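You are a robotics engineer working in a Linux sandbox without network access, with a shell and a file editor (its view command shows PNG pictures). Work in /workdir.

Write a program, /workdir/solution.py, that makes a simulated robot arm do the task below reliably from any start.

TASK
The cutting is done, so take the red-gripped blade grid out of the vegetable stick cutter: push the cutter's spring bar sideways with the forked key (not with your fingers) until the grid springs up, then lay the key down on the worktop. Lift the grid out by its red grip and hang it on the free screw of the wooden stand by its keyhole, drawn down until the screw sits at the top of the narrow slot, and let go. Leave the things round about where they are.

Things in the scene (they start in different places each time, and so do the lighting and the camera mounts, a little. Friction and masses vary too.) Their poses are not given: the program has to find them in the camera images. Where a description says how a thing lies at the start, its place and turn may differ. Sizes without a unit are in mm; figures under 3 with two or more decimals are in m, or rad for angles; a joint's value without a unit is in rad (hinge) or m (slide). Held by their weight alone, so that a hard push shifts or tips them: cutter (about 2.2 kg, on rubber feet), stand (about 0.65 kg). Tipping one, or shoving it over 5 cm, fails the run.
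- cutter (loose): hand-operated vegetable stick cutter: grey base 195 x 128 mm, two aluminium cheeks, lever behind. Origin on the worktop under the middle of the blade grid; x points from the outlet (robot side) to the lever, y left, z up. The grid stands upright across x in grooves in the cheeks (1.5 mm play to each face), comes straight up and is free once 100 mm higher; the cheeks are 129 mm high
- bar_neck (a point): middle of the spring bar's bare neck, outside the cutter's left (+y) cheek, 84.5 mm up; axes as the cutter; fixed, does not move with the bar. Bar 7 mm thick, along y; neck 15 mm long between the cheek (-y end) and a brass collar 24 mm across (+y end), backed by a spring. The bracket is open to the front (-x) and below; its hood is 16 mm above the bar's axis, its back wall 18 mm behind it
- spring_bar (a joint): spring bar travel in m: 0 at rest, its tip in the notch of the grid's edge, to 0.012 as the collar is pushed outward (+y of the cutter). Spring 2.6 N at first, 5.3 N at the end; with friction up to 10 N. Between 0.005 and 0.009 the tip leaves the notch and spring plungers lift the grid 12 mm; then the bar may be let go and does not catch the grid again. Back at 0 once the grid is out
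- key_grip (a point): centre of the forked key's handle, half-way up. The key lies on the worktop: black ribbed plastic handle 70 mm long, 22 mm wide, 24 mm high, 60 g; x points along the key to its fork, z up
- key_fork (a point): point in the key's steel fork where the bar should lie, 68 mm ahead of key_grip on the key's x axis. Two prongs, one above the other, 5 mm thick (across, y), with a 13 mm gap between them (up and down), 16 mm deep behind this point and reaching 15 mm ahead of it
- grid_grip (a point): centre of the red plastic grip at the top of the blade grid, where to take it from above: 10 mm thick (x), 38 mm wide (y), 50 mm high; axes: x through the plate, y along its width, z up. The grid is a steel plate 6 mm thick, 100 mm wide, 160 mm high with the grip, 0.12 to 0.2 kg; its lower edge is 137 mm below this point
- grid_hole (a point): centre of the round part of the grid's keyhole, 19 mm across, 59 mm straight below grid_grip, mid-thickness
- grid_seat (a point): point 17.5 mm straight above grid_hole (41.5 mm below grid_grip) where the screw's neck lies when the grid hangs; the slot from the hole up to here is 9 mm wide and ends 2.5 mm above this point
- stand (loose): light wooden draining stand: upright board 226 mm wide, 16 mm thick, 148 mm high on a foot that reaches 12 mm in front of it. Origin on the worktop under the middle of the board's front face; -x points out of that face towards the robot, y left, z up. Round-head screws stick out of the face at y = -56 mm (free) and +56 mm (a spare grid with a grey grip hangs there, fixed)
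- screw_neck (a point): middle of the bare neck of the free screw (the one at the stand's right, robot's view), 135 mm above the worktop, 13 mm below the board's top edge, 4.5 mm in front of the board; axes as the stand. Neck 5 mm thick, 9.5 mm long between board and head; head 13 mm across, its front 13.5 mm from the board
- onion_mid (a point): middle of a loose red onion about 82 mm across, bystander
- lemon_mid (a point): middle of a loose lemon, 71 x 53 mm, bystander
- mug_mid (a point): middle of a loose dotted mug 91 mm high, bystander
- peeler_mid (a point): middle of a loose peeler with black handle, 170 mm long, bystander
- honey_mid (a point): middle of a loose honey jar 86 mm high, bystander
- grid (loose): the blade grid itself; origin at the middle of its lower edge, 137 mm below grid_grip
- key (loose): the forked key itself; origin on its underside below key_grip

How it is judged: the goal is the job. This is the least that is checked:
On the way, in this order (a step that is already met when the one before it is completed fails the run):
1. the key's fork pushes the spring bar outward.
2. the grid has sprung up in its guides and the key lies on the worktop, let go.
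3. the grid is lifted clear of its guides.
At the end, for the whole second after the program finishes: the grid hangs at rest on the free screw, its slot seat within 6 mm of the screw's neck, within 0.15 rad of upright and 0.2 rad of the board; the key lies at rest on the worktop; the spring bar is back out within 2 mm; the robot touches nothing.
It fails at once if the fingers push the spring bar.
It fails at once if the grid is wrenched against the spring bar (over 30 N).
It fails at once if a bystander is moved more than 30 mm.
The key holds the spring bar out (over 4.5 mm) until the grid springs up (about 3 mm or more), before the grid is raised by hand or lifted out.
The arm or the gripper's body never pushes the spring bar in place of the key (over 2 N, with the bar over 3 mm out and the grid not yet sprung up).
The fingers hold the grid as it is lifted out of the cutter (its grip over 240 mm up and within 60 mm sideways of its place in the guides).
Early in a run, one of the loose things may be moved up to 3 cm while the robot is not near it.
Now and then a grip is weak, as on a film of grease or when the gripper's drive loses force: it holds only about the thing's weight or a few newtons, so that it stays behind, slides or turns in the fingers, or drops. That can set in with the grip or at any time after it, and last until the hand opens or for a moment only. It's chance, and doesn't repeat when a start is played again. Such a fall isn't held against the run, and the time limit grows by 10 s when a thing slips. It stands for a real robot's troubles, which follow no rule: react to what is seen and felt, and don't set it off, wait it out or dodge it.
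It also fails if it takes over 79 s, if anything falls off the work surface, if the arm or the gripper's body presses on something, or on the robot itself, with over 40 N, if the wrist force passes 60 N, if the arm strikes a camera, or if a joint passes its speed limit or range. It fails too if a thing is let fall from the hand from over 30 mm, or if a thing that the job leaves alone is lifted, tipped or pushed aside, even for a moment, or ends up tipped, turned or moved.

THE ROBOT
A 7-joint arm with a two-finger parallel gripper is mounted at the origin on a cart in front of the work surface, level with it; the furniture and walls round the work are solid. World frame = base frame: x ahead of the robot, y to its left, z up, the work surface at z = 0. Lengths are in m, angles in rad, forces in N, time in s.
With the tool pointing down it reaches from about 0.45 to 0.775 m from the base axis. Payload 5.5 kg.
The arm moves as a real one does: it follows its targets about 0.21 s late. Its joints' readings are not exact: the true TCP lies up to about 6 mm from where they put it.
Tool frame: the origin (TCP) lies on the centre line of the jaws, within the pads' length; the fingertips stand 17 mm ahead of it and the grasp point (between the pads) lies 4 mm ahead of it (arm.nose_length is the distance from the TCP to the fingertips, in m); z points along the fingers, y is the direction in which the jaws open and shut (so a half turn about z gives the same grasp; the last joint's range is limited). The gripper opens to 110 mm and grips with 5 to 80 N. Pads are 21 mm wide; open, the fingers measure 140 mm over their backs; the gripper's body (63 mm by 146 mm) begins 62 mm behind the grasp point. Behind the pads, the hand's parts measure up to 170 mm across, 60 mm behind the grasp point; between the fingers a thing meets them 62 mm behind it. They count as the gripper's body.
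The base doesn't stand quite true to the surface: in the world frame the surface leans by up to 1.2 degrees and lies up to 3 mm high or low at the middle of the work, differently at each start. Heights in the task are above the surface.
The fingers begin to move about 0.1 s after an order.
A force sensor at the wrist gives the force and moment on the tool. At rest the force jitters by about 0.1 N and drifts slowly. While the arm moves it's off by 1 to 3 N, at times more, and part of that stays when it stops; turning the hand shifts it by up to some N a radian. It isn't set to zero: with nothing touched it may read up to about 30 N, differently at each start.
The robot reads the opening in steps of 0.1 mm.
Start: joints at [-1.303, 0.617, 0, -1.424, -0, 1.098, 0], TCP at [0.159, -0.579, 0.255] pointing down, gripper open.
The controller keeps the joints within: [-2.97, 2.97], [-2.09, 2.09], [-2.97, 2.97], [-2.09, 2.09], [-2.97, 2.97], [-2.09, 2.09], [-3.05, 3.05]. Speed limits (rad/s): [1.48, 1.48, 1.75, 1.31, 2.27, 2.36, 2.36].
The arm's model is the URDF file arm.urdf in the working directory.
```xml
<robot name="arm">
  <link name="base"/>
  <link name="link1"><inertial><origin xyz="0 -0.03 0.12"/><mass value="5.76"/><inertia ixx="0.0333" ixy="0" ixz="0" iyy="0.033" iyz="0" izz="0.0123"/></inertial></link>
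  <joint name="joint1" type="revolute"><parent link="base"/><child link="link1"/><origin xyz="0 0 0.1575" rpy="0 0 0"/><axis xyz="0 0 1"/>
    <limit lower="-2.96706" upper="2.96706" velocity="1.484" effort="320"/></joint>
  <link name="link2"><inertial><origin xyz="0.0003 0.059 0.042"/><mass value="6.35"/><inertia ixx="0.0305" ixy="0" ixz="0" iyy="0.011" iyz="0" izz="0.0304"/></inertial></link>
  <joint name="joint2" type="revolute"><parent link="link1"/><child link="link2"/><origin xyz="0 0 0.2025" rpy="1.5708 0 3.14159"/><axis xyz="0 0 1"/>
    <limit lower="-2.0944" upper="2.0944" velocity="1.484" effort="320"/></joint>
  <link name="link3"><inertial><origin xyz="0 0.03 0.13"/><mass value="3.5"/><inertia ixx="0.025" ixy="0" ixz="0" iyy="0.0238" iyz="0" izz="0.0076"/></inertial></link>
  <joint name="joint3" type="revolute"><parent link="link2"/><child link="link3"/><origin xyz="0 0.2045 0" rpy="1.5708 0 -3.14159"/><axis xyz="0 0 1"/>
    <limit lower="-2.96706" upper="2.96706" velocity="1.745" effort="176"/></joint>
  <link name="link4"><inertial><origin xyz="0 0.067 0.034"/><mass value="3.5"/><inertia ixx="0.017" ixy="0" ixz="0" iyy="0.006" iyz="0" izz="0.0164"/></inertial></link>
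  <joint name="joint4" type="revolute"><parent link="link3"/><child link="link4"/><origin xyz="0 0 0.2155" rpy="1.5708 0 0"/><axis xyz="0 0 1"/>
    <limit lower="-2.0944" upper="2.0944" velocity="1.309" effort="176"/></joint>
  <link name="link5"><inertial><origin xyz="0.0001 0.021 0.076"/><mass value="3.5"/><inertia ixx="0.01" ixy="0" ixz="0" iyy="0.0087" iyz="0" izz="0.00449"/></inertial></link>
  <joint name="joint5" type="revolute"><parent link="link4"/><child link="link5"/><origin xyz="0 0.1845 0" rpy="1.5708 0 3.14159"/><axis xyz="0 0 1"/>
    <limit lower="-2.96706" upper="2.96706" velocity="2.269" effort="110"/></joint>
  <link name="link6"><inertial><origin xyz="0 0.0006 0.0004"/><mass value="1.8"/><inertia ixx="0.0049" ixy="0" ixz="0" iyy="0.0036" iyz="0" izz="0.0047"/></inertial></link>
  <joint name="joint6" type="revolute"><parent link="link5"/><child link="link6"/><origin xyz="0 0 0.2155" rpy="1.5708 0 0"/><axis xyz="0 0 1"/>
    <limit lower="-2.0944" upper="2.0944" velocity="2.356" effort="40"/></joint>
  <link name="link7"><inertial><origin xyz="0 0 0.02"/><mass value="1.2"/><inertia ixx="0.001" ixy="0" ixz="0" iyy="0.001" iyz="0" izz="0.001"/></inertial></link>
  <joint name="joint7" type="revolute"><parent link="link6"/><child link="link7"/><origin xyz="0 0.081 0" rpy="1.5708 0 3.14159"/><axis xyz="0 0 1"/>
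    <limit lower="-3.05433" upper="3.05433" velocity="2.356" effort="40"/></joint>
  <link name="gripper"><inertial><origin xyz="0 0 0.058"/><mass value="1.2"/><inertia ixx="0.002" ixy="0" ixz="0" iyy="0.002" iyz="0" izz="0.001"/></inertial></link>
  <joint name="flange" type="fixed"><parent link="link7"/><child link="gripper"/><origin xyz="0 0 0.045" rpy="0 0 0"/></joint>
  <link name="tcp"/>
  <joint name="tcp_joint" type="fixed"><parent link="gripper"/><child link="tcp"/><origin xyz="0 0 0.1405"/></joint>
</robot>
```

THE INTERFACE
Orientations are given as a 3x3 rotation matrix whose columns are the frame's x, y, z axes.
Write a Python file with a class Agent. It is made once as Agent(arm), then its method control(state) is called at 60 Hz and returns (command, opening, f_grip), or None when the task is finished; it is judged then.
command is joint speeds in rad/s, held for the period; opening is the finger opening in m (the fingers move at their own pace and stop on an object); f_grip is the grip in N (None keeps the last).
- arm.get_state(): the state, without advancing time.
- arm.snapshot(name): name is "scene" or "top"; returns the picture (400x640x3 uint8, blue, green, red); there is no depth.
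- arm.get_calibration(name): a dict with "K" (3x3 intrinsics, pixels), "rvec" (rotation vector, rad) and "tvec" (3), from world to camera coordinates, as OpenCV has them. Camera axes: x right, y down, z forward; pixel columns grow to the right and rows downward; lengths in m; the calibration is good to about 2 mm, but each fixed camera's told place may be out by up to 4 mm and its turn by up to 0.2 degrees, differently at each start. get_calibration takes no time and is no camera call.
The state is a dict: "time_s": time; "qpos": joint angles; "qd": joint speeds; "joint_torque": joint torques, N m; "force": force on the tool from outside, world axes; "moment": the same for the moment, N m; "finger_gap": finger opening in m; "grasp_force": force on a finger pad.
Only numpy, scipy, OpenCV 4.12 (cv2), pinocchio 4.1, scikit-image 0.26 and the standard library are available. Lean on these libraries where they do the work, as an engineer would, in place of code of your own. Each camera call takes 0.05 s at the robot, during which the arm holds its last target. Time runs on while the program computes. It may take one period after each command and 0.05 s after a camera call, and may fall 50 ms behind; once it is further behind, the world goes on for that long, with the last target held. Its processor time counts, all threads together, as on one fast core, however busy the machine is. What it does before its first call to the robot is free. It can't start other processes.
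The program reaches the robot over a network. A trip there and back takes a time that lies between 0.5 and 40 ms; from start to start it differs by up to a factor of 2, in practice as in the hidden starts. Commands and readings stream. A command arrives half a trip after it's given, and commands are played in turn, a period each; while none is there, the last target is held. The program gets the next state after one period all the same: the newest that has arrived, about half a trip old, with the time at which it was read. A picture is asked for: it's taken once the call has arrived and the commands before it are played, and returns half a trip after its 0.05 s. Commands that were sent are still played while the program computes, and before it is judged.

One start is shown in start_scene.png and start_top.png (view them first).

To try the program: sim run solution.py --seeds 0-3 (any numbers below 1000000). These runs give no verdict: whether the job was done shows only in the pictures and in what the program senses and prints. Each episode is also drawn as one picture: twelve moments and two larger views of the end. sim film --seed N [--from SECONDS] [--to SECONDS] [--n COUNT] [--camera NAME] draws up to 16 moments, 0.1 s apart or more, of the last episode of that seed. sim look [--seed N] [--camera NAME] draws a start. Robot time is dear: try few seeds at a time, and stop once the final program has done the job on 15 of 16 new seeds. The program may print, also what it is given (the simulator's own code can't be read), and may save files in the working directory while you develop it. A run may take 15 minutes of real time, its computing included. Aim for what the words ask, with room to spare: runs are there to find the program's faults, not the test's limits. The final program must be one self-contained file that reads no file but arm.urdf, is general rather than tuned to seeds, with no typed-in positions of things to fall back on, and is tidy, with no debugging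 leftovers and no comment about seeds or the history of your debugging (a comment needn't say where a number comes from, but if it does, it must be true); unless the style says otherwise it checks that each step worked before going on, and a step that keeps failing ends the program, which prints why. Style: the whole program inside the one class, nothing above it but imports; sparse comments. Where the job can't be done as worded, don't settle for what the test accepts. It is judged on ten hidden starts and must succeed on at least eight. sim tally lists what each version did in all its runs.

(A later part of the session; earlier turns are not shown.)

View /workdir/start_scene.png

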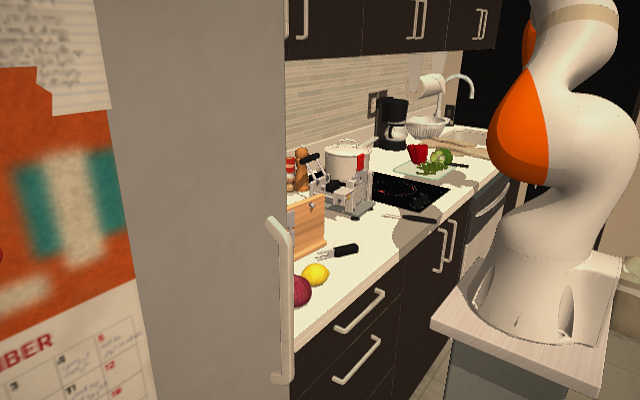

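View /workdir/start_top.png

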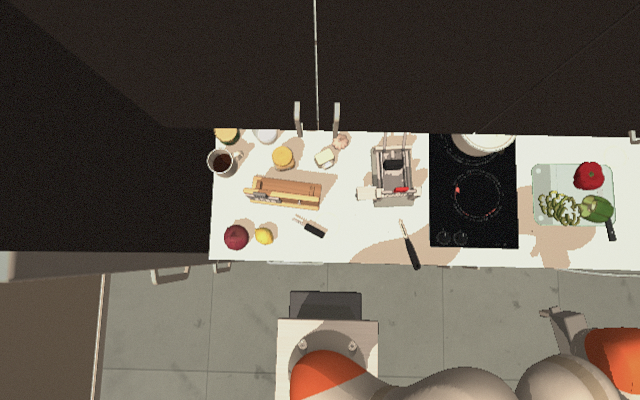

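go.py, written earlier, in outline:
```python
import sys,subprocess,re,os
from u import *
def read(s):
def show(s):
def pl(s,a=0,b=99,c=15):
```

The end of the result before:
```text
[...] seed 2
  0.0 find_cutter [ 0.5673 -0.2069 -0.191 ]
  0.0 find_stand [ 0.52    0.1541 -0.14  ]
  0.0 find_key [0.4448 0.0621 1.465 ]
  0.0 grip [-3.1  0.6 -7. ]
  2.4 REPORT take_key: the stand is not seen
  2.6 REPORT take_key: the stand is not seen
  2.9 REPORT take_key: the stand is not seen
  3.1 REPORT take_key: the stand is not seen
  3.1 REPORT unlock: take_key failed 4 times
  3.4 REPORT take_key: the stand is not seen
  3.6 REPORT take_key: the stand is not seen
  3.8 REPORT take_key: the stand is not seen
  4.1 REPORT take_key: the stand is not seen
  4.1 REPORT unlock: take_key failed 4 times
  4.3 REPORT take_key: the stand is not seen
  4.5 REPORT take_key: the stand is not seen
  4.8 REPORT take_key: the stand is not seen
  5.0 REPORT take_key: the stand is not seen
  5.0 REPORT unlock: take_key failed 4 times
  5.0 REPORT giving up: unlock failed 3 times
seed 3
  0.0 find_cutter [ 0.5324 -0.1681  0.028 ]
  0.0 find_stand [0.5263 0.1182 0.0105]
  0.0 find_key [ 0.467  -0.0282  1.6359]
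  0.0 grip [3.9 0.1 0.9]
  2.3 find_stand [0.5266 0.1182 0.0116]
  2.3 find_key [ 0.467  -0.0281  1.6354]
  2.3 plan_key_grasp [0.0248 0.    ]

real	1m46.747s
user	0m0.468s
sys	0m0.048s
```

```bash
cd /workdir; sim film --seed 1 --from 5.8 --to 16 --n 12 --camera scene; python3 -c "
from go import *
pl(1,4,30,30);ims(2,1,2.5);a=cv2.imread('pics/i.png');ims(3,1,3);cv2.imwrite('pics/i.png',np.hstack([a,cv2.imread('pics/i.png')]))
print([r[1] for r in read(3) if r[0]=='L'][-1])"; ls -t pics | head -3
```

View /workdir/pics/i.png

View /workdir/pics/p.png

```text
picture: /workdir/pics/part_0_1.png
[  4.6417   0.4431  -0.0297   0.0466   0.4431  -0.0297   0.0466 -29.9394  18.787   92.2215   1.3908  -4.4215   1.7218   0.0976   0.       1.6354  -0.067
   0.7183   0.      -1.9903  -0.0001   0.4336  -1.7025]
i.png
p.png
part_0_1.png
```

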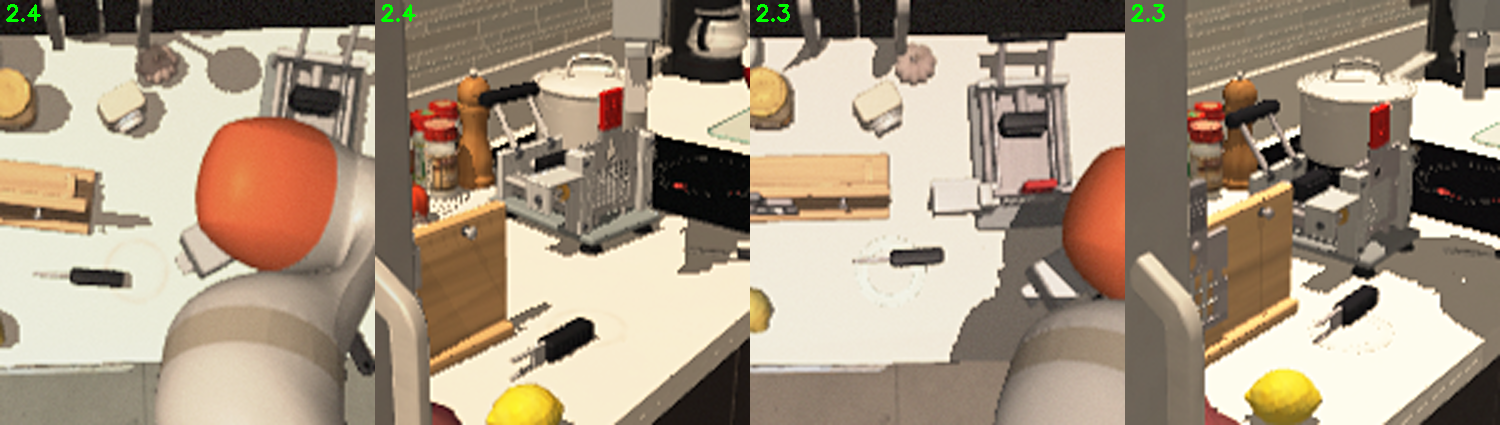

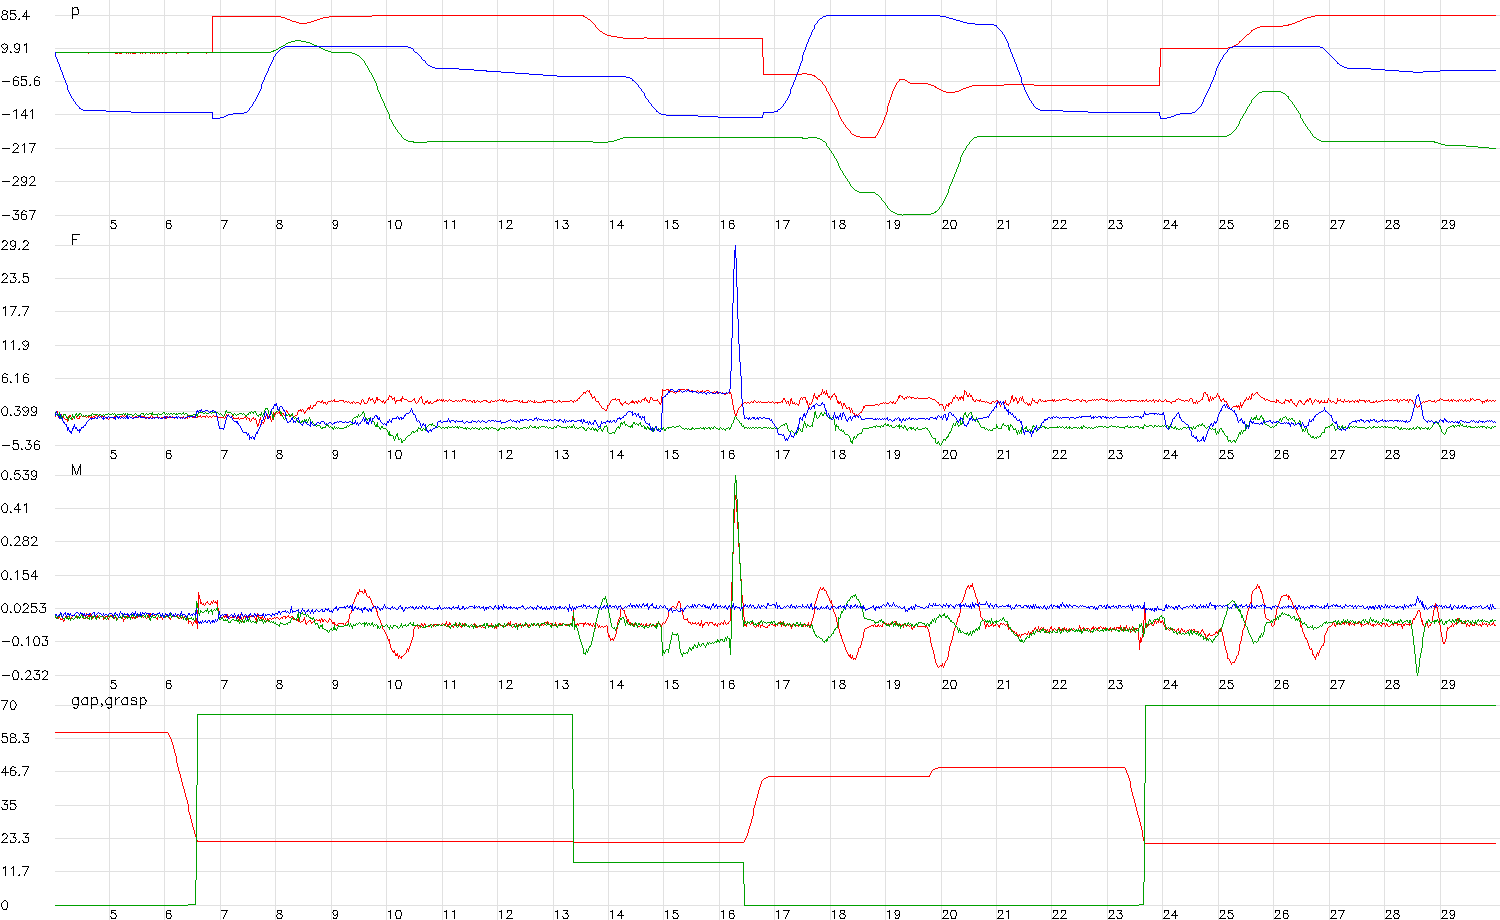

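View /workdir/pics/part_0_1.png

```bash
cd /workdir; python3 -c "
from go import *
L=np.array([r[1] for r in read(1) if r[0]=='L'])
for t in (6.7,6.9,7.3,8,10,13,14,16,24,26): print(L[np.searchsorted(L[:,0],t)][[0,13,14]]*[1,1e3,1])
a=cv2.imread('pics/film_21_3.png');cv2.imwrite('pics/f.png',cv2.resize(a[675:],None,fx=1.6,fy=1.6))"
```

View /workdir/pics/f.png

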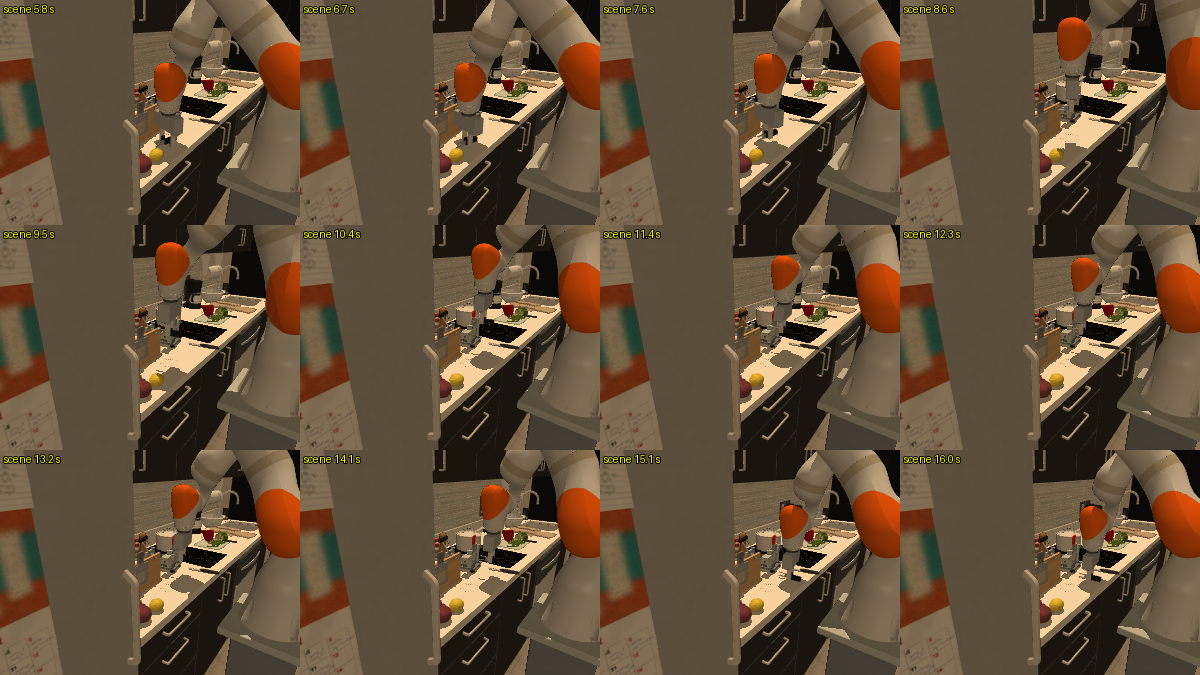

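```text
[ 6.7    22.33   66.6136]
[ 6.9   22.33  66.613]
[ 7.3    22.33   66.6462]
[ 8.     22.33   66.6465]
[10.0083 22.33   66.6466]
[13.0083 22.33   66.6462]
[14.0083 21.89   14.9998]
[16.0083 21.89   15.0005]
[24.0083 21.67   69.9717]
[26.0083 21.67   69.97  ]
```

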